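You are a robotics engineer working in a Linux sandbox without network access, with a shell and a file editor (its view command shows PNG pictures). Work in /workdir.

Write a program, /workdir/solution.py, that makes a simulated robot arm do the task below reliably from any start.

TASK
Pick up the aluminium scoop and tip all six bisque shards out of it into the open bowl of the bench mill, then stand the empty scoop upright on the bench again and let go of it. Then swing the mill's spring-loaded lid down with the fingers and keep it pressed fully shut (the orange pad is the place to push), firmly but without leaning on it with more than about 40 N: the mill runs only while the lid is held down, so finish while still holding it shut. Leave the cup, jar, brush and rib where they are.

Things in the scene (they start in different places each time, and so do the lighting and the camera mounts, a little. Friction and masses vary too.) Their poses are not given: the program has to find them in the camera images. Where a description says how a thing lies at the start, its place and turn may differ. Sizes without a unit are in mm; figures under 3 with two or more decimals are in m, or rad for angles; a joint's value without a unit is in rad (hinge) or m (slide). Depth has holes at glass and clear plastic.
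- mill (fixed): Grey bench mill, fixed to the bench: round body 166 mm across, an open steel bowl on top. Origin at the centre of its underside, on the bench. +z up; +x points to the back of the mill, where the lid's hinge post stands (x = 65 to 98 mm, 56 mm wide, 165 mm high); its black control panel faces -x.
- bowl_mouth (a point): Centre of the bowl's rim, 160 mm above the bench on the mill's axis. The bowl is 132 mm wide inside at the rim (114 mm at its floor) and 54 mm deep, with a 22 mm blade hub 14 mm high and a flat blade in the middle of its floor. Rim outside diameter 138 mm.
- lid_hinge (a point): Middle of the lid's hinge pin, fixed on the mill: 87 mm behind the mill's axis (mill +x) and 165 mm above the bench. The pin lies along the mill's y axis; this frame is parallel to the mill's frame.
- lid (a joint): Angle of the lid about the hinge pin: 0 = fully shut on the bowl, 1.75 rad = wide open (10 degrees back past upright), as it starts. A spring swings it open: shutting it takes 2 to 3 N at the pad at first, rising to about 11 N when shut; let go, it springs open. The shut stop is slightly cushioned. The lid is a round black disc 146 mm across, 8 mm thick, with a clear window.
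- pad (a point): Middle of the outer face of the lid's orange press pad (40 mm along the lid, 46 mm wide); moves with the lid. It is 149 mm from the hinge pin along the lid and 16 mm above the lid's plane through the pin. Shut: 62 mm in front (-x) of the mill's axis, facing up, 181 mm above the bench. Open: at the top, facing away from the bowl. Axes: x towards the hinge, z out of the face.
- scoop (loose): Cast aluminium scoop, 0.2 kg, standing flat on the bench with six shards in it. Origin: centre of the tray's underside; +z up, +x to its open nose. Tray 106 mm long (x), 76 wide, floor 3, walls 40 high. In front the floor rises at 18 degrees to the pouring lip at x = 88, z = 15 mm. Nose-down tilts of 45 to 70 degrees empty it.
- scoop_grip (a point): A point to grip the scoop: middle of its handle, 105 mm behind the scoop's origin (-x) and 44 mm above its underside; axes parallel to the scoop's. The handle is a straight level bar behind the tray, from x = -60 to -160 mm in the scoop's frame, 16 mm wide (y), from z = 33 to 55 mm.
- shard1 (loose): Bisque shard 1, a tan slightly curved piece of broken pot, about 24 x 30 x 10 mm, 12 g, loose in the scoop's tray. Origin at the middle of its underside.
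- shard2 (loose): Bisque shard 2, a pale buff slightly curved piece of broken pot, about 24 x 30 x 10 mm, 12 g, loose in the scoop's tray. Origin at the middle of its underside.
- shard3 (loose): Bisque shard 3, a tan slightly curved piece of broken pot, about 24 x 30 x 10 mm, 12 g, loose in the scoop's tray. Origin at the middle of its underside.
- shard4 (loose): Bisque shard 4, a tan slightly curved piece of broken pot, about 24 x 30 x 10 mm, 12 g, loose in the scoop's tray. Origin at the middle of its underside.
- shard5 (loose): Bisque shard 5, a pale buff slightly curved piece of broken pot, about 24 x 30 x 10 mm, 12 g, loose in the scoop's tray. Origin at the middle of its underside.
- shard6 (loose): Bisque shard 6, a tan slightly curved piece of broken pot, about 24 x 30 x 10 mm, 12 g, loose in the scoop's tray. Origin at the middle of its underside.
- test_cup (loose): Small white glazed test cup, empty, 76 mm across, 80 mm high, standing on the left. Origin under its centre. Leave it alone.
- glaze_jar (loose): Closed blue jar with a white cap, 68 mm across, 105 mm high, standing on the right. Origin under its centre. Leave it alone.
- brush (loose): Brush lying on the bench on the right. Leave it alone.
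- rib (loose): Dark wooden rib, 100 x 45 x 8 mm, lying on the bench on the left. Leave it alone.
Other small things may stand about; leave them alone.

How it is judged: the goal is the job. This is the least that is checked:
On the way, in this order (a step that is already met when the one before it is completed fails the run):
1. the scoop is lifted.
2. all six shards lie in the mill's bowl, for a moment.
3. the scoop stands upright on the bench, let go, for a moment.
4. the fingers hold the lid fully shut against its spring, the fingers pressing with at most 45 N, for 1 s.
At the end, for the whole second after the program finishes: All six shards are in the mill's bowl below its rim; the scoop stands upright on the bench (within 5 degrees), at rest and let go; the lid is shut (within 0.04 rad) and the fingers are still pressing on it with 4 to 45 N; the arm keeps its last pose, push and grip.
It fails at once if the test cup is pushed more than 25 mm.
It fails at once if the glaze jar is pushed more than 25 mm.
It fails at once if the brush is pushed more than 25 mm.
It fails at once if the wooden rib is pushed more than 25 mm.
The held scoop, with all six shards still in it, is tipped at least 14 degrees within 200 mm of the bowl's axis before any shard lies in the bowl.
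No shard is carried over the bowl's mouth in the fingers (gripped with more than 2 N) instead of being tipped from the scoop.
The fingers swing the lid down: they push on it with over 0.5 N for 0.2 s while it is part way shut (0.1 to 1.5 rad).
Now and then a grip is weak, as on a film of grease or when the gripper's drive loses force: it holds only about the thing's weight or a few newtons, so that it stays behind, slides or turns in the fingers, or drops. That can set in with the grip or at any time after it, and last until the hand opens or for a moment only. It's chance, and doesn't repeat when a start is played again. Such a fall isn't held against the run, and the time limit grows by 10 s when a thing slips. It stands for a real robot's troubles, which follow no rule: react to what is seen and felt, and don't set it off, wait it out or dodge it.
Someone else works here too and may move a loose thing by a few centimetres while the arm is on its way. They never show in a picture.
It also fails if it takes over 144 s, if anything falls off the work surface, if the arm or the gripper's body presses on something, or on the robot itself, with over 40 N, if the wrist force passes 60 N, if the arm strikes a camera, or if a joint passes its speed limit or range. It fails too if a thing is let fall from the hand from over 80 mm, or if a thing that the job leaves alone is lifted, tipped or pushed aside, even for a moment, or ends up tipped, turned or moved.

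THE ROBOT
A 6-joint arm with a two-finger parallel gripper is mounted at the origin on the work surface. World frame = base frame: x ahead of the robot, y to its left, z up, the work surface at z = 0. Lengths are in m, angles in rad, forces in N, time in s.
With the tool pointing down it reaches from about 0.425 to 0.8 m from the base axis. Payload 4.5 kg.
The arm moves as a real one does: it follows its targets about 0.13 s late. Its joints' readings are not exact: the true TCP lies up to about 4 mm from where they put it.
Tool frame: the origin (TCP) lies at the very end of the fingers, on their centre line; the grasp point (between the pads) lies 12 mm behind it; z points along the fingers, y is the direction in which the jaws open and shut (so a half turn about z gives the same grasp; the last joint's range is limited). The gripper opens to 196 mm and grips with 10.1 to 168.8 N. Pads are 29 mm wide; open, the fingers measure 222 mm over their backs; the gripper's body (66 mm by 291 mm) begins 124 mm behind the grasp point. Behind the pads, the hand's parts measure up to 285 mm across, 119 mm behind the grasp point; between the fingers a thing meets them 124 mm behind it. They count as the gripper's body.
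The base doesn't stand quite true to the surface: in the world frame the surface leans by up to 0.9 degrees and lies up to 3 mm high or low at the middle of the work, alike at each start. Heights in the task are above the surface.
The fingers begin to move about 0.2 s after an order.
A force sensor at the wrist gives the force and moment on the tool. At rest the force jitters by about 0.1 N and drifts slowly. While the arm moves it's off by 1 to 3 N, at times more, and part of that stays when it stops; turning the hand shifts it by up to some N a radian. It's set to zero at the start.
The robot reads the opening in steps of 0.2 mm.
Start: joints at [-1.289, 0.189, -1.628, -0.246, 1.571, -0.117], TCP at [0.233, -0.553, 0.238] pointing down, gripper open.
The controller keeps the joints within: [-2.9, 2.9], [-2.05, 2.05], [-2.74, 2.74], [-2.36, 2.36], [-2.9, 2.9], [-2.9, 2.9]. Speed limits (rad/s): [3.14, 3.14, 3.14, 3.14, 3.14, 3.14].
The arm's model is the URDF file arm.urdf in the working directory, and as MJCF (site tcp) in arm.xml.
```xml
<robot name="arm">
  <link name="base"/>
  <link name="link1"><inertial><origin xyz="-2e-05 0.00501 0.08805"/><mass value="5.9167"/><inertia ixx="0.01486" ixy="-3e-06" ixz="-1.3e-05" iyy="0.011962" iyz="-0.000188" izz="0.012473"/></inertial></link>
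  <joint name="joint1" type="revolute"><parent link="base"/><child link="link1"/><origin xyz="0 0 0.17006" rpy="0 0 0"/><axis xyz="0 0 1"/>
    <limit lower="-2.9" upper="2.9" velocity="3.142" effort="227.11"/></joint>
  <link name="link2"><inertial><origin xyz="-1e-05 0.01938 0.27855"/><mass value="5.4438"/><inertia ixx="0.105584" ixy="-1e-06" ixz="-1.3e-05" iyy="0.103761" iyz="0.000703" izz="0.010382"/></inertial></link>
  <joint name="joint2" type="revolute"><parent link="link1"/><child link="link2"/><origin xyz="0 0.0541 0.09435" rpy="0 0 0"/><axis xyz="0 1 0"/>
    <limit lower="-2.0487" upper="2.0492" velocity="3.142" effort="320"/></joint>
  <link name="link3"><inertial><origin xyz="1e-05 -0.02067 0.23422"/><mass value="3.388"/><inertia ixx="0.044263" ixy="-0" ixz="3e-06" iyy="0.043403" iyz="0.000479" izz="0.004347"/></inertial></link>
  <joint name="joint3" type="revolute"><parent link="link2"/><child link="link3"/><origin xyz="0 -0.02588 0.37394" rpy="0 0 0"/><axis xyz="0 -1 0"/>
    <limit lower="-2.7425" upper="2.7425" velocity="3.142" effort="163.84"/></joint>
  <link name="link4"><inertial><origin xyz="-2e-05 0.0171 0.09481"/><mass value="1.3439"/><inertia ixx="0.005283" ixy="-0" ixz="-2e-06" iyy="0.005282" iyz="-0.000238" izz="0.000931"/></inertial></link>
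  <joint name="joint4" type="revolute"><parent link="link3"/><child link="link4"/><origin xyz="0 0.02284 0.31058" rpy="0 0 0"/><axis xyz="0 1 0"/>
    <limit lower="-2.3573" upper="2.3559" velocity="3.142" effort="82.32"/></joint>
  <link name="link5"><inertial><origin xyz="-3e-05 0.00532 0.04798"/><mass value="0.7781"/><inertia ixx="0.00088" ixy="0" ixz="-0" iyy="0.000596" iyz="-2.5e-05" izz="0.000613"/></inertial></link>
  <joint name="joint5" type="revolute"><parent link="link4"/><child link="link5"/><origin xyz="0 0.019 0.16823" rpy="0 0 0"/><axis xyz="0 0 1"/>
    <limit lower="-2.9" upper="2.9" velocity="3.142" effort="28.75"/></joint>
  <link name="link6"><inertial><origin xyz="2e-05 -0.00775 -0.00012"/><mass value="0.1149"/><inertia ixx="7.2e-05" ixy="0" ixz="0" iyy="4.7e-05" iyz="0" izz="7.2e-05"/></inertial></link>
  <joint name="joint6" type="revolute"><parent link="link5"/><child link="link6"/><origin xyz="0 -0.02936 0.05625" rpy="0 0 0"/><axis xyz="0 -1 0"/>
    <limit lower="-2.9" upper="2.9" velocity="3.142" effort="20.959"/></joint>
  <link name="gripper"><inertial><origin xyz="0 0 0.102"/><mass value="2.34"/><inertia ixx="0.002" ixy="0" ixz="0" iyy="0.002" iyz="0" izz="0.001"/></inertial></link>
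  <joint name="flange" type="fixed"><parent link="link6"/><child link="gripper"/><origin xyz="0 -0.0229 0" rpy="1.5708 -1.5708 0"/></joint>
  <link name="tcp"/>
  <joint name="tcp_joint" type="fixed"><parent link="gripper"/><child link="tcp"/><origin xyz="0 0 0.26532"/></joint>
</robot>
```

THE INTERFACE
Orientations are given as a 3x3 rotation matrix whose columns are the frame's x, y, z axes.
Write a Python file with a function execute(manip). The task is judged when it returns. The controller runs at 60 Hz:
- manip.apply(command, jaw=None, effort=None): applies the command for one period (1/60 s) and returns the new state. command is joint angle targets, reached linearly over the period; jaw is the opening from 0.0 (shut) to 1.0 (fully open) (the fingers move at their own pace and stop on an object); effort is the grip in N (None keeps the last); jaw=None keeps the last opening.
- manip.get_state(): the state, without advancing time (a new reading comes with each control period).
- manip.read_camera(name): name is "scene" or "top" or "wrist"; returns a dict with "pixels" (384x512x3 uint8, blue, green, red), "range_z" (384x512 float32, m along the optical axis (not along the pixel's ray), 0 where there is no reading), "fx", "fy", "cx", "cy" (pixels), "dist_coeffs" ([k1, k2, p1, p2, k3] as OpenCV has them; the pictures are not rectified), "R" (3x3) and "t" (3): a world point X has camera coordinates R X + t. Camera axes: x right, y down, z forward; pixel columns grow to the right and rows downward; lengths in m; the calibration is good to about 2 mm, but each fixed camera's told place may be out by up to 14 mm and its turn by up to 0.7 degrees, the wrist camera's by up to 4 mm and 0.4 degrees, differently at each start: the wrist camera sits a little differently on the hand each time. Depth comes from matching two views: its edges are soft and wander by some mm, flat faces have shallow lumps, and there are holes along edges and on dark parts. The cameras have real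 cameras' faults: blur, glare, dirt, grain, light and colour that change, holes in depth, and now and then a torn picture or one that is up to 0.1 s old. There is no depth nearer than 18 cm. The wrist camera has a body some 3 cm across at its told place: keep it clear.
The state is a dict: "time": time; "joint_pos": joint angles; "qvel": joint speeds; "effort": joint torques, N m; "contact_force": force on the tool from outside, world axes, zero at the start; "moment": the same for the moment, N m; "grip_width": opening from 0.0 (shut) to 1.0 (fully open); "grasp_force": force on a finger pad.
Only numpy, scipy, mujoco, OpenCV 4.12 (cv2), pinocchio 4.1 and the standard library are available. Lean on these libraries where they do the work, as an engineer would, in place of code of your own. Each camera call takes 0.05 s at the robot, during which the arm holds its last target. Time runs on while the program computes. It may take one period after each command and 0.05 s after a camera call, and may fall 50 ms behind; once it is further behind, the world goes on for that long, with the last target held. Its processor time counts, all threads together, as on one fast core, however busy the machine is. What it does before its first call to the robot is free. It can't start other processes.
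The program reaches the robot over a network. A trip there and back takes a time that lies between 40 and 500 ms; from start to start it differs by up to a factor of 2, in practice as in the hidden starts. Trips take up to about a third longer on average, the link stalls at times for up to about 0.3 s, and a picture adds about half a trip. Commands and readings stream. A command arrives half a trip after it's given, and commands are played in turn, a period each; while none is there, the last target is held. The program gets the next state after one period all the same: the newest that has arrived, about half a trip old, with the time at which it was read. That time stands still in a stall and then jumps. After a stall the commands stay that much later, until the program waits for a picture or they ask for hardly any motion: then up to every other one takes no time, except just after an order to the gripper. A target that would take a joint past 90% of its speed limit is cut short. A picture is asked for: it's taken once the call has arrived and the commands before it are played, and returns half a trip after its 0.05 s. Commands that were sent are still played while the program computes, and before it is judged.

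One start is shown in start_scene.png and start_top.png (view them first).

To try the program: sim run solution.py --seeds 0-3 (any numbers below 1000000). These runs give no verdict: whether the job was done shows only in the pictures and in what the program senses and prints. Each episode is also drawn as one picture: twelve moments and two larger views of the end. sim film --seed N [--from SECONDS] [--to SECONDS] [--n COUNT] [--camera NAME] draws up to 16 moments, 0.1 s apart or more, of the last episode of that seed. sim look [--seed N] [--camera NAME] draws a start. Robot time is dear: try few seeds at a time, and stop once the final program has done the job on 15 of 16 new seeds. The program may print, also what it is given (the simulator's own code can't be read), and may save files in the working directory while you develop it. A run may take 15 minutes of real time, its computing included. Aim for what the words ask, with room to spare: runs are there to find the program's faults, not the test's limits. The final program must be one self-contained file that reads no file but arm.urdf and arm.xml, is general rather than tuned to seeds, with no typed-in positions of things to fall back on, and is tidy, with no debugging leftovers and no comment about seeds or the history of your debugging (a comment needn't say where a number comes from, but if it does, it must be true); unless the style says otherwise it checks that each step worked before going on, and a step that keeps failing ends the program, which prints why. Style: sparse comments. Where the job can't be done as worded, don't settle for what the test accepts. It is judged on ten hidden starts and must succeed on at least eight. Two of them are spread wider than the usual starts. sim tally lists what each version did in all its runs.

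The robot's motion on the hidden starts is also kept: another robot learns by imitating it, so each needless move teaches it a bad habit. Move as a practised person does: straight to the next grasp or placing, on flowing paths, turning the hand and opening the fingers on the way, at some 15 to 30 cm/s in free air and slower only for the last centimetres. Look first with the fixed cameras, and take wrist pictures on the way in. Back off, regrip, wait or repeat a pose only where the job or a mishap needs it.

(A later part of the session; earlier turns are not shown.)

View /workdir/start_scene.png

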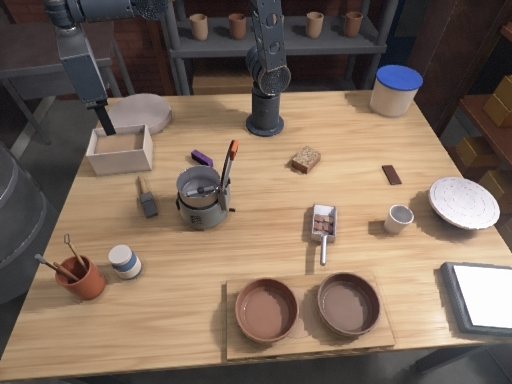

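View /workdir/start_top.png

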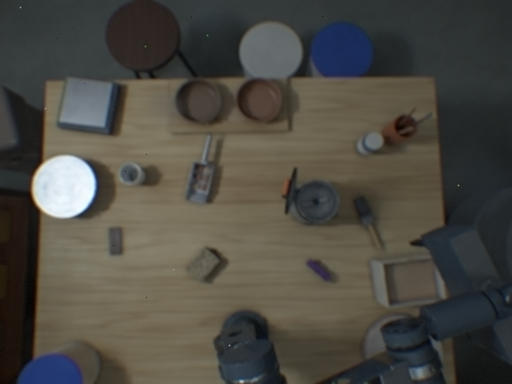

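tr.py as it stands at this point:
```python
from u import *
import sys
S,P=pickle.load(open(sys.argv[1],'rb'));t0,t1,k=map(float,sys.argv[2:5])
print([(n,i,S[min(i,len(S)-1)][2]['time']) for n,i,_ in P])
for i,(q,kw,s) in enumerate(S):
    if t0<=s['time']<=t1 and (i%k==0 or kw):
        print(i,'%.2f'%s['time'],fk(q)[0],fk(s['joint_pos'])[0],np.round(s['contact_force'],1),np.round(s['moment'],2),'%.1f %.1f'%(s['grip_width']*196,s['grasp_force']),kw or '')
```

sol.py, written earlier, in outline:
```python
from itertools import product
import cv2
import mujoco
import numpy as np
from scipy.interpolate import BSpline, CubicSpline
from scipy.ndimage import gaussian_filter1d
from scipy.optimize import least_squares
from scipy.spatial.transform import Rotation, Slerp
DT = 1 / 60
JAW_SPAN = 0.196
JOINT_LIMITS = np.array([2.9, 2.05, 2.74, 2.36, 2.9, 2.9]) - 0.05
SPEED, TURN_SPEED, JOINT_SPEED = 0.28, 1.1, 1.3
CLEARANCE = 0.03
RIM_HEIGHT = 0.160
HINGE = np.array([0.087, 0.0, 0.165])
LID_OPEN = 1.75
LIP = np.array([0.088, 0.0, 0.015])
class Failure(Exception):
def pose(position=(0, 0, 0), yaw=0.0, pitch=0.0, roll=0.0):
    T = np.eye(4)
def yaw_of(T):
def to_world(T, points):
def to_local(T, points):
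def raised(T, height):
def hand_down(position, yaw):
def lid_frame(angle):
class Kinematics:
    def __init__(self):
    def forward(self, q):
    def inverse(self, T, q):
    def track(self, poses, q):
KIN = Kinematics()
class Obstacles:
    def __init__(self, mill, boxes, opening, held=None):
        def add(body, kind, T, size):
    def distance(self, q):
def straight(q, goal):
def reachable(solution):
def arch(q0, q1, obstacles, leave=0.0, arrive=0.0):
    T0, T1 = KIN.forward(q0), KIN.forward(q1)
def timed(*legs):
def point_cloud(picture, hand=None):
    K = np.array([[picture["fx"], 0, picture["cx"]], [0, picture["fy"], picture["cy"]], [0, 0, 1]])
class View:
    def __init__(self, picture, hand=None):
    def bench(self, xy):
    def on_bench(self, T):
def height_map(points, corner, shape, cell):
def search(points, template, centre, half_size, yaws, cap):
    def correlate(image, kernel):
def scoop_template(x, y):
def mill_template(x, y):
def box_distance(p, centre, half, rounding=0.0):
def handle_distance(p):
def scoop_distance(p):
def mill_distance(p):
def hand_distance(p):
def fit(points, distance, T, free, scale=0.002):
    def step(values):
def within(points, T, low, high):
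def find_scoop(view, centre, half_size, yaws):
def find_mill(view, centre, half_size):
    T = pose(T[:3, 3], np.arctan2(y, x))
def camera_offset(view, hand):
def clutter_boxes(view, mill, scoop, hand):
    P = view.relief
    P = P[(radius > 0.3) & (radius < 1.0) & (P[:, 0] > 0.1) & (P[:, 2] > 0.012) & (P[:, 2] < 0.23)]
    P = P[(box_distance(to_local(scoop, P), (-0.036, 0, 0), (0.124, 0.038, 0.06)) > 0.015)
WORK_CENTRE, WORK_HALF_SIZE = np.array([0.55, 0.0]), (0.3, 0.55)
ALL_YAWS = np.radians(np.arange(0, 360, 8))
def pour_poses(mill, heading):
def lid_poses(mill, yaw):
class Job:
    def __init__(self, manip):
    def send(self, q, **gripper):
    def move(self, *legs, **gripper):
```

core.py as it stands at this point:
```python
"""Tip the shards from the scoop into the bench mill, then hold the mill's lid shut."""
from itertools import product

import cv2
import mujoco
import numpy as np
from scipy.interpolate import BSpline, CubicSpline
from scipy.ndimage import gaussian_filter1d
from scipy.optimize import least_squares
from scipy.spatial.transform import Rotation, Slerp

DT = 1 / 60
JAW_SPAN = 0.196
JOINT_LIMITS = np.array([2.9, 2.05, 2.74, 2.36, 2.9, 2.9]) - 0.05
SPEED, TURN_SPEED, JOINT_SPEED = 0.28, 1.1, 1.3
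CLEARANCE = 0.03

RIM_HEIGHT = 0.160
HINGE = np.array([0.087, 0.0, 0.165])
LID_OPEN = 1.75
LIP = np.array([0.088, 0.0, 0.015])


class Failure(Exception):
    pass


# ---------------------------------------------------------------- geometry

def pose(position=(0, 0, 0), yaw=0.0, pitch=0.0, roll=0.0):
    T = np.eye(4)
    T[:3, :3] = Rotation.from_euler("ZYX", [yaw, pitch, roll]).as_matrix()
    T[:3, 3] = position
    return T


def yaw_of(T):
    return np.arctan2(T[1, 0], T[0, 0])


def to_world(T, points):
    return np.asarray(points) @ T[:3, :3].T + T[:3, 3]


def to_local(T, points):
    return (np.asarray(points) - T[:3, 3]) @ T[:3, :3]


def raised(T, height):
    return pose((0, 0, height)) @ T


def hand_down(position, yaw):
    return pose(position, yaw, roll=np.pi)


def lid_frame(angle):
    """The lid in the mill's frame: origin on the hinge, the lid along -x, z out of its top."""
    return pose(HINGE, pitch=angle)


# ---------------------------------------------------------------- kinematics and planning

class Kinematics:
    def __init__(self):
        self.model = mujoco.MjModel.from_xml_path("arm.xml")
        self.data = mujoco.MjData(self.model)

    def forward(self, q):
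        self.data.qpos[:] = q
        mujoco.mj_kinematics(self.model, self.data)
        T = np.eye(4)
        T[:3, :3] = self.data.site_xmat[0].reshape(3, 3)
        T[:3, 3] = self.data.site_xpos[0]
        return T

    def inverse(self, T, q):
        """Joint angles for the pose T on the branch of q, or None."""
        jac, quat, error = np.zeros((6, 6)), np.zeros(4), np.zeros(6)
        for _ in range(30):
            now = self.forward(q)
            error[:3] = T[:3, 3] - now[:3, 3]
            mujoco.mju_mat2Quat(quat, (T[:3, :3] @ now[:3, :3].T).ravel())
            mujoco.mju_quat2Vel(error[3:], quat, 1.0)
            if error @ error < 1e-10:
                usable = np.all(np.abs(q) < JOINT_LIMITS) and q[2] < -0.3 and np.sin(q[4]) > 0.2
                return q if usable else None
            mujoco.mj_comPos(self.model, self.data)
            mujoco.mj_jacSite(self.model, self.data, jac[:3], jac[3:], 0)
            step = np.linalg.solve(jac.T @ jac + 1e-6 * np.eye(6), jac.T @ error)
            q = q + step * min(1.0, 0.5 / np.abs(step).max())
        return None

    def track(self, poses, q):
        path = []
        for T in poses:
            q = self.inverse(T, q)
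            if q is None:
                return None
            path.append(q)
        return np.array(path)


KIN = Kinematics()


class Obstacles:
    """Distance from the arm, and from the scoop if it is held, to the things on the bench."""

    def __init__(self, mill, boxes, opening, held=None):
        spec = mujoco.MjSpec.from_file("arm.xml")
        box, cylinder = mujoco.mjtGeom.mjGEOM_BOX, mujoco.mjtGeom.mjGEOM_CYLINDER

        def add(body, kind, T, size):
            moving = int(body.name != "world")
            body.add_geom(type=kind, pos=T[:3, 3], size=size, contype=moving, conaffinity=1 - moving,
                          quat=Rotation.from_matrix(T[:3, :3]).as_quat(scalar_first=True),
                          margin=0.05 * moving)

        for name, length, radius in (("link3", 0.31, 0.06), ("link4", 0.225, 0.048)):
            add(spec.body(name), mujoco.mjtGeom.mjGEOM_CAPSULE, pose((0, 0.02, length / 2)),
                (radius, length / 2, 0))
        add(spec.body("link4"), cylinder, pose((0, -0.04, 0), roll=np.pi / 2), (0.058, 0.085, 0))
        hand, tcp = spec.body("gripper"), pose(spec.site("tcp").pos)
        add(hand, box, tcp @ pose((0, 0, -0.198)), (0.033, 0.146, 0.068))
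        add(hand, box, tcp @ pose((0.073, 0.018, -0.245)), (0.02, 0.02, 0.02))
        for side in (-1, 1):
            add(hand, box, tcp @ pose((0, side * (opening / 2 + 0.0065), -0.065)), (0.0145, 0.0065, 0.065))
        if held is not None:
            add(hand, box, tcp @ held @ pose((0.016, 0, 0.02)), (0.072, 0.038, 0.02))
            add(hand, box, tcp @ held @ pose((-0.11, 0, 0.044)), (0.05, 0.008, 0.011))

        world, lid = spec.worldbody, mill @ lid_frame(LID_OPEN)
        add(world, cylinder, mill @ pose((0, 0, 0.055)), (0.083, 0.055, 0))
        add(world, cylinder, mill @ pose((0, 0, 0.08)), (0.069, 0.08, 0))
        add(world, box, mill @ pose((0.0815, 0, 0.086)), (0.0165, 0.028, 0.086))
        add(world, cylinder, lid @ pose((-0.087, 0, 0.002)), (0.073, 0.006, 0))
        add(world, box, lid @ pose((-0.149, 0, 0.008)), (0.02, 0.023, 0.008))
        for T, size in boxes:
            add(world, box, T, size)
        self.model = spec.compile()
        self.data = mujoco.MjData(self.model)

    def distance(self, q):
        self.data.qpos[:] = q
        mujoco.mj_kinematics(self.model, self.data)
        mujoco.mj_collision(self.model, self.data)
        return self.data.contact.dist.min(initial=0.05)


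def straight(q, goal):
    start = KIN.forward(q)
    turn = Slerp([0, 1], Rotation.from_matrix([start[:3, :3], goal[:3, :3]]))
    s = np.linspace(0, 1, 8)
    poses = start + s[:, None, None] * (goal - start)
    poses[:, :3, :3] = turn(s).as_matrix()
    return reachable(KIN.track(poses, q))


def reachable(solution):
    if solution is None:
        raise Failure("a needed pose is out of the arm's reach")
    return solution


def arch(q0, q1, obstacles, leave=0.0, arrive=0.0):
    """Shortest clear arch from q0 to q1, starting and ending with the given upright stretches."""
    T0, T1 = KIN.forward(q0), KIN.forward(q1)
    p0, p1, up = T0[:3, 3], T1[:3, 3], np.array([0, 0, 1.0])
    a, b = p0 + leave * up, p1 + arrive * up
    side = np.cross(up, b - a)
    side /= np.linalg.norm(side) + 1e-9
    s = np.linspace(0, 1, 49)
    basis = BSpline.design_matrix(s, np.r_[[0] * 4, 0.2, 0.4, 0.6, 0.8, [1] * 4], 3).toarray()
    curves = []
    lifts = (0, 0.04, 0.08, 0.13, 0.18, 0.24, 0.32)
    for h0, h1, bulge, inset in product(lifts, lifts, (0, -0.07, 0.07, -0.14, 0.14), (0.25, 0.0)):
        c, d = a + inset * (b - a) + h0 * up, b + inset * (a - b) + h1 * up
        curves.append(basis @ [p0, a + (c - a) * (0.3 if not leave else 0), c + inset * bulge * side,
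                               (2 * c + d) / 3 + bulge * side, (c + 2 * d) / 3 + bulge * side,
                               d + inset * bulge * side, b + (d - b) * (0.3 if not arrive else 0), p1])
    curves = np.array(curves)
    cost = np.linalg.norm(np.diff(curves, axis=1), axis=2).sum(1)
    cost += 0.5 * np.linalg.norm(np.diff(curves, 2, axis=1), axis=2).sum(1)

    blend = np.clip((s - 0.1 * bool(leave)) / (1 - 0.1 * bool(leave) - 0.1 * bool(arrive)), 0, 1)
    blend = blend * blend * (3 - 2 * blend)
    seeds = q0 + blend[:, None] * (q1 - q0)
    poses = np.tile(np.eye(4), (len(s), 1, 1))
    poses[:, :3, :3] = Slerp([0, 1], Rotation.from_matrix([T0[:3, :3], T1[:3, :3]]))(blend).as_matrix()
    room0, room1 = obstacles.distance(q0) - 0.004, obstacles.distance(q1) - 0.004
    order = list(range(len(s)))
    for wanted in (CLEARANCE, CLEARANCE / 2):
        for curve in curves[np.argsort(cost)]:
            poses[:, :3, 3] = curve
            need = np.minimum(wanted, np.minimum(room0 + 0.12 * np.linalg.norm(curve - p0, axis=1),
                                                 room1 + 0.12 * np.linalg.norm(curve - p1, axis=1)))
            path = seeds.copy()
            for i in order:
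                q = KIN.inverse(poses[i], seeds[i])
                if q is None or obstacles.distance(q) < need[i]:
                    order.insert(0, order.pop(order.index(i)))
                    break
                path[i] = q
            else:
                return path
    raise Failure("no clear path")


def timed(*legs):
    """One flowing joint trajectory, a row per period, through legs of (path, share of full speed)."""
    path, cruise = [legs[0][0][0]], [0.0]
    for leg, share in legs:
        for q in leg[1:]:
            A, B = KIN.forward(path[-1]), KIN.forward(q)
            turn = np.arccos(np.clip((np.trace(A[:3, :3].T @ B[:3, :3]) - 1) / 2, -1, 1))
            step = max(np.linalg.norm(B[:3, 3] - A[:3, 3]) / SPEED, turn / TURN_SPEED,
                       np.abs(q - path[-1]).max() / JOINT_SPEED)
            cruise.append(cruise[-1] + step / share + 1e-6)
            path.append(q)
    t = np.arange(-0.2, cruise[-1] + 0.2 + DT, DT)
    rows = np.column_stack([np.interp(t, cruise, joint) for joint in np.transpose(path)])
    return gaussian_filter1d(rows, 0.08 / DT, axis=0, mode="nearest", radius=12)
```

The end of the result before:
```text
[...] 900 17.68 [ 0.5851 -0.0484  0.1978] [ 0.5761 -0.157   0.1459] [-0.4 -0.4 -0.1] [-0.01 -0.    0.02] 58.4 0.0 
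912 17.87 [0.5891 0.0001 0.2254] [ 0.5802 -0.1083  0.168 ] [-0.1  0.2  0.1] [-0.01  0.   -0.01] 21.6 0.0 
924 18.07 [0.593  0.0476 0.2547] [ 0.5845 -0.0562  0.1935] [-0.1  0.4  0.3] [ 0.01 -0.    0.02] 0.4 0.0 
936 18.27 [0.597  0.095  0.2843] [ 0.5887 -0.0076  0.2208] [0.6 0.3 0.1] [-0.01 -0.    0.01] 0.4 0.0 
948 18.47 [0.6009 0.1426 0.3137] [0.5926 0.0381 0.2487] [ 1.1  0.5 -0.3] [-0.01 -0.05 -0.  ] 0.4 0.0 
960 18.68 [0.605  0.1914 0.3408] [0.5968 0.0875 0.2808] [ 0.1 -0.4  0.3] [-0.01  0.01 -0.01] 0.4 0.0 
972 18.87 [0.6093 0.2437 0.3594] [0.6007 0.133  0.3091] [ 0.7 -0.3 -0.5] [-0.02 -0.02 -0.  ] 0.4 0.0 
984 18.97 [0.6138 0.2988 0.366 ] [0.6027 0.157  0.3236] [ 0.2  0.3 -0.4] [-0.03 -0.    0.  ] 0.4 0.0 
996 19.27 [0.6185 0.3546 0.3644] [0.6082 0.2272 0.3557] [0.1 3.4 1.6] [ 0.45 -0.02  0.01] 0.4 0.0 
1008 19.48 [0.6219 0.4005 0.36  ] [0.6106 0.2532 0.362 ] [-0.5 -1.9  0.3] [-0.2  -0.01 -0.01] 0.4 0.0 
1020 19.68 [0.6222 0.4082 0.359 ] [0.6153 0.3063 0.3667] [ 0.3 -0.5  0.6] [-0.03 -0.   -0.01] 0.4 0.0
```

```bash
cd /workdir; ls d/run*; python3 tr.py d/run_1799222336905758808.pkl 9 50 6; sim film --seed 3 --from 10 --to 12.2 --n 8; python3 -c "import mujoco;print(mujoco.__version__)"
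```

View /workdir/pics/film_17_3.png

```text
d/run_1799222336905758808.pkl
d/run_1799222336906595787.pkl
d/run_1799222336966721359.pkl
[('top', 0, 0.6583), ('top', 214, 5.7833), ('wrist', 214, 5.7833), ('wrist', 393, 9.6917)]
396 9.73 [0.5689 0.2219 0.0609] [0.5688 0.2219 0.0606] [-0.3 -0.1 -3. ] [-0.15 -0.13  0.  ] 15.7 60.0 
402 9.83 [0.5689 0.2209 0.0635] [0.5689 0.2219 0.0607] [-0.3 -0.1 -3. ] [-0.16 -0.12 -0.01] 15.7 60.0 
408 9.93 [0.5688 0.2147 0.0739] [0.5689 0.2219 0.0607] [-0.4 -0.2 -2.9] [-0.15 -0.13  0.  ] 15.7 60.0 
414 10.04 [0.5681 0.1997 0.089 ] [0.5689 0.2219 0.0607] [-0.3 -0.1 -3. ] [-0.16 -0.14  0.01] 15.7 60.0 
420 10.13 [0.567  0.1785 0.1013] [0.5689 0.2219 0.0607] [-0.4 -0.1 -2.9] [-0.16 -0.13 -0.03] 15.7 60.0 
426 10.22 [0.5657 0.155  0.1101] [0.5689 0.2219 0.0607] [-0.3 -0.1 -3. ] [-0.16 -0.13 -0.01] 15.7 60.0 
432 10.35 [0.5644 0.1308 0.1169] [0.5688 0.2219 0.061 ] [-0.3 -0.1 -3.6] [-0.15 -0.14 -0.01] 15.7 60.0 
438 10.43 [0.5631 0.1063 0.1226] [0.5684 0.2214 0.0624] [-0.8  0.8 -4.9] [-0.03 -0.14 -0.  ] 15.7 60.0 
444 10.54 [0.5618 0.0817 0.1277] [0.5681 0.2158 0.0715] [-0.1  2.3 -4.3] [ 0.13 -0.14 -0.01] 15.7 60.0 
450 10.65 [0.5604 0.057  0.1325] [0.5686 0.2019 0.0868] [-0.8  1.8 -3.7] [ 0.08 -0.16 -0.01] 15.7 60.0 
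456 10.74 [0.5591 0.0324 0.1373] [0.5687 0.1843 0.0991] [ 0.3  1.5 -2.7] [-0.03 -0.15  0.01] 15.7 60.0 
462 10.84 [0.5578 0.0077 0.1421] [0.5675 0.1618 0.109 ] [-0.1  0.8 -3. ] [-0.13 -0.12 -0.  ] 15.7 60.0 
468 10.94 [ 0.5564 -0.017   0.1468] [0.5662 0.1379 0.1164] [-0.3  0.1 -2.8] [-0.13 -0.13  0.  ] 15.7 60.0 
474 11.03 [ 0.5551 -0.0417  0.1516] [0.565  0.1156 0.122 ] [-0.5  0.  -2.8] [-0.14 -0.12  0.01] 15.7 60.0 
480 11.14 [ 0.5538 -0.0664  0.1563] [0.5635 0.0889 0.1277] [-0.1 -0.1 -3.7] [-0.15 -0.11 -0.  ] 15.7 60.0 
486 11.22 [ 0.5524 -0.0911  0.1611] [0.5623 0.0684 0.1318] [-0.5  0.4 -2.3] [-0.14 -0.1   0.  ] 15.7 60.0 
492 11.34 [ 0.5511 -0.1158  0.1659] [0.5608 0.0395 0.1374] [-0.3 -0.2 -2.8] [-0.12 -0.11  0.02] 15.7 60.0 
498 11.43 [ 0.5498 -0.1405  0.1706] [0.5595 0.0169 0.1418] [-0.2  0.2 -2.7] [-0.11 -0.08  0.01] 15.7 60.0 
504 11.53 [ 0.5484 -0.1652  0.1754] [ 0.5581 -0.0058  0.1459] [-0.3  0.2 -2.4] [-0.07 -0.11 -0.01] 15.7 60.0 
510 11.64 [ 0.5471 -0.1899  0.1802] [ 0.5559 -0.0345  0.1508] [ 0.4 -0.7 -3.2] [-0.04 -0.05 -0.  ] 15.7 60.0 
516 11.74 [ 0.5458 -0.2146  0.185 ] [ 0.5546 -0.0592  0.1556] [ 0.2  0.9 -3.7] [-0.01 -0.06  0.  ] 15.7 60.0 
522 11.83 [ 0.5445 -0.2393  0.1897] [ 0.5534 -0.0818  0.16  ] [-0.   0.2 -3.7] [ 0.05 -0.05  0.01] 15.7 60.0 
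picture: /workdir/pics/part_1_3.png
3.10.0
```

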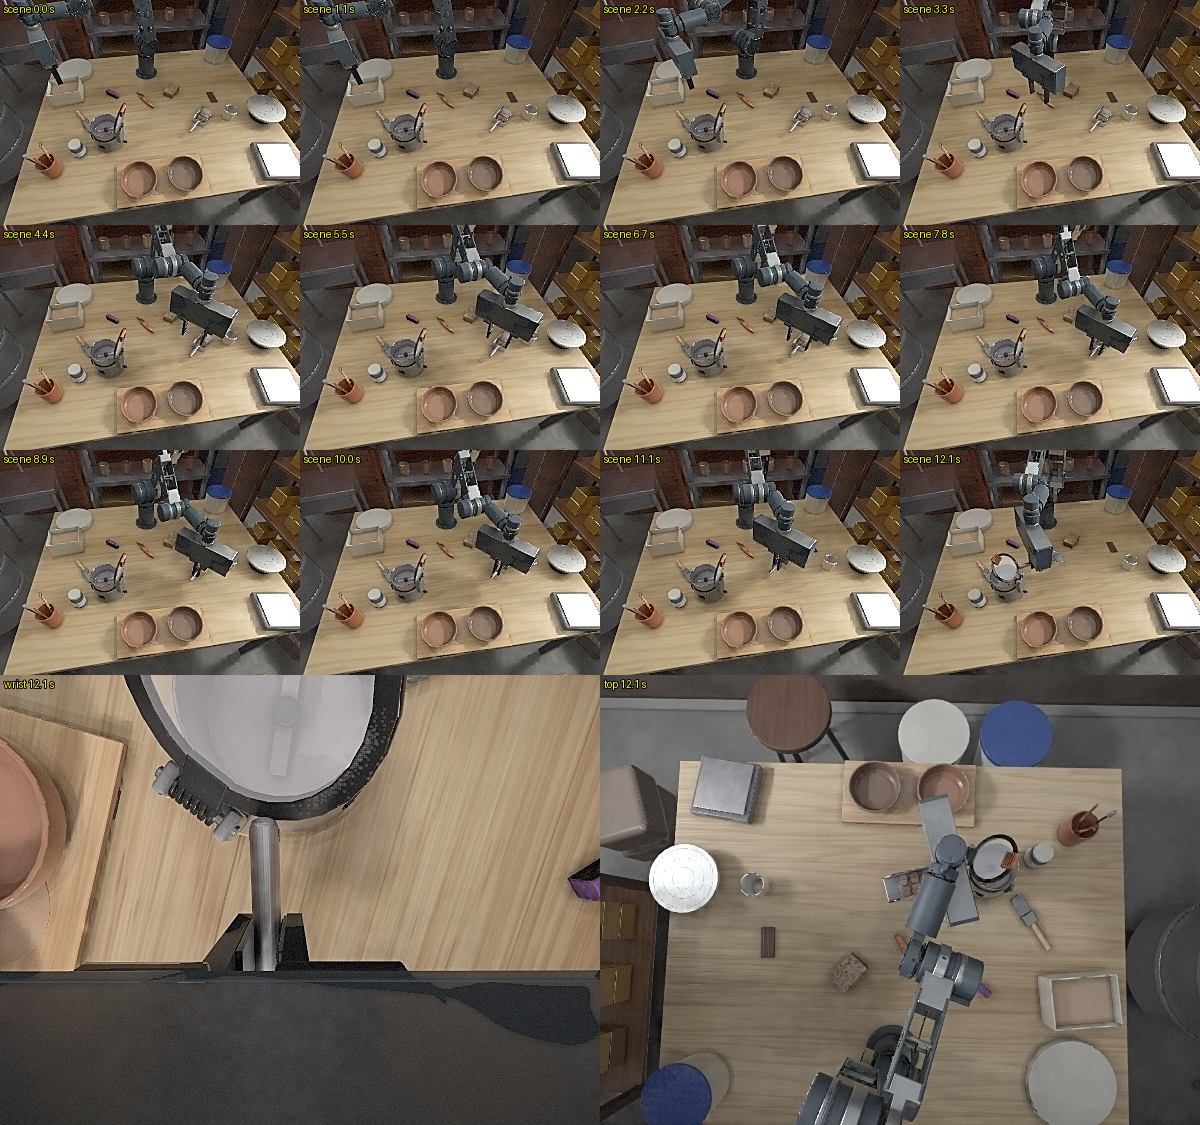

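```bash
cd /workdir; python3 - <<'E'
s=open('core.py').read()
s=s.replace('''            moving = int(body.name != "world")
            body.add_geom(type=kind, pos=T[:3, 3], size=size, contype=moving, conaffinity=1 - moving,
                          quat=Rotation.from_matrix(T[:3, :3]).as_quat(scalar_first=True),
                          margin=0.05 * moving)
''','''            body.add_geom(type=kind, pos=T[:3, 3], size=size,
                          quat=Rotation.from_matrix(T[:3, :3]).as_quat(scalar_first=True))
''')
a=s.index("\n    def distance");b=s.index("def straight")
s=s[:a]+'''        fixed = self.model.geom_bodyid == 0
        self.pairs = np.array(list(product(np.flatnonzero(~fixed), np.flatnonzero(fixed))))
        self.reach = self.model.geom_rbound[self.pairs].sum(1) + 0.05

    def distance(self, q):
        self.data.qpos[:] = q
        mujoco.mj_kinematics(self.model, self.data)
        centres = self.data.geom_xpos[self.pairs]
        near = self.pairs[np.linalg.norm(centres[:, 0] - centres[:, 1], axis=1) < self.reach]
        return min((mujoco.mj_geomDistance(self.model, self.data, a, b, 0.05, None) for a, b in near.tolist()),
                   default=0.05)


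'''+s[b:]
s=s.replace("room0, room1 = obstacles.distance(q0) - 0.004, obstacles.distance(q1) - 0.004","room0, room1 = (max(obstacles.distance(q), -0.005) - 0.004 for q in (q0, q1))")
open('core.py','w').write(s)
E
cat core.py per.py task.py > sol.py; cat > t3.py <<'E'
from sol import *
import time
rng=np.random.default_rng(0)
mill=pose((.55,-.2,0),1.2);grip=hand_down((-0.085, 0, 0.022), np.pi)
ob=Obstacles(mill,[(pose((.7,0,.05),.3),(.05,.08,.05))],.016,np.linalg.inv(grip))
m,d=ob.model,ob.data
def sdf(g,P):
    p=(P-d.geom_xpos[g])@d.geom_xmat[g].reshape(3,3);s=m.geom_size[g]
    if m.geom_type[g]==6:return box_distance(p,0,s)
    if m.geom_type[g]==5:
        e=np.c_[np.hypot(p[:,0],p[:,1])-s[0],np.abs(p[:,2])-s[1]];return np.linalg.norm(np.maximum(e,0),axis=1)+np.minimum(e.max(1),0)
    p[:,2]-=np.clip(p[:,2],-s[1],s[1]);return np.linalg.norm(p,axis=1)-s[0]
def samp(g):
    s=m.geom_size[g];n=2500
    if m.geom_type[g]==6:p=np.clip(rng.uniform(-1.6,1.6,(n,3)),-1,1)*s
    else:
        a=rng.uniform(0,7,n);r=np.minimum(rng.uniform(0,2,n),1)*s[0];p=np.c_[r*np.cos(a),r*np.sin(a),np.clip(rng.uniform(-1.6,1.6,n),-1,1)*s[1]]
    return p
SP={g:samp(g) for g in np.unique(ob.pairs[:,1])}
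q0=np.array([-.3,.3,-1.6,-.3,1.57,0]);E=[];tt=0
for i in range(900):
    q=KIN.inverse(pose(rng.uniform((.45,-.45,.03),(.75,.1,.4)),rng.uniform(-1,1),rng.uniform(-.6,0)*(i%2),np.pi),q0)
    if q is None:continue
    t=time.time();a=ob.distance(q);tt+=time.time()-t
    b=.05
    for g,p in SP.items():
        W=p@d.geom_xmat[g].reshape(3,3).T+d.geom_xpos[g]
        for h in np.unique(ob.pairs[:,0]):
            if np.linalg.norm(d.geom_xpos[g]-d.geom_xpos[h])<m.geom_rbound[g]+m.geom_rbound[h]+.05:b=min(b,sdf(h,W).min())
    E.append((max(a,0),max(b,0)))
E=np.array(E);e=E[:,0]-E[:,1];print(len(E),tt/len(E),np.sort(e)[:8],np.sort(e)[-8:],((E[:,1]>0)&(E[:,1]<.05)).sum())
E
python3 t3.py
```

```text
877 3.9778930159495926e-05 [-0.01076415 -0.00501731 -0.00399894 -0.00341311 -0.0017365  -0.00162488
 -0.00118784 -0.00102137] [6.07153217e-17 6.24500451e-17 6.93889390e-17 8.32667268e-17
 1.36194528e-12 4.40116867e-12 5.32272837e-12 3.51678647e-11] 229
```

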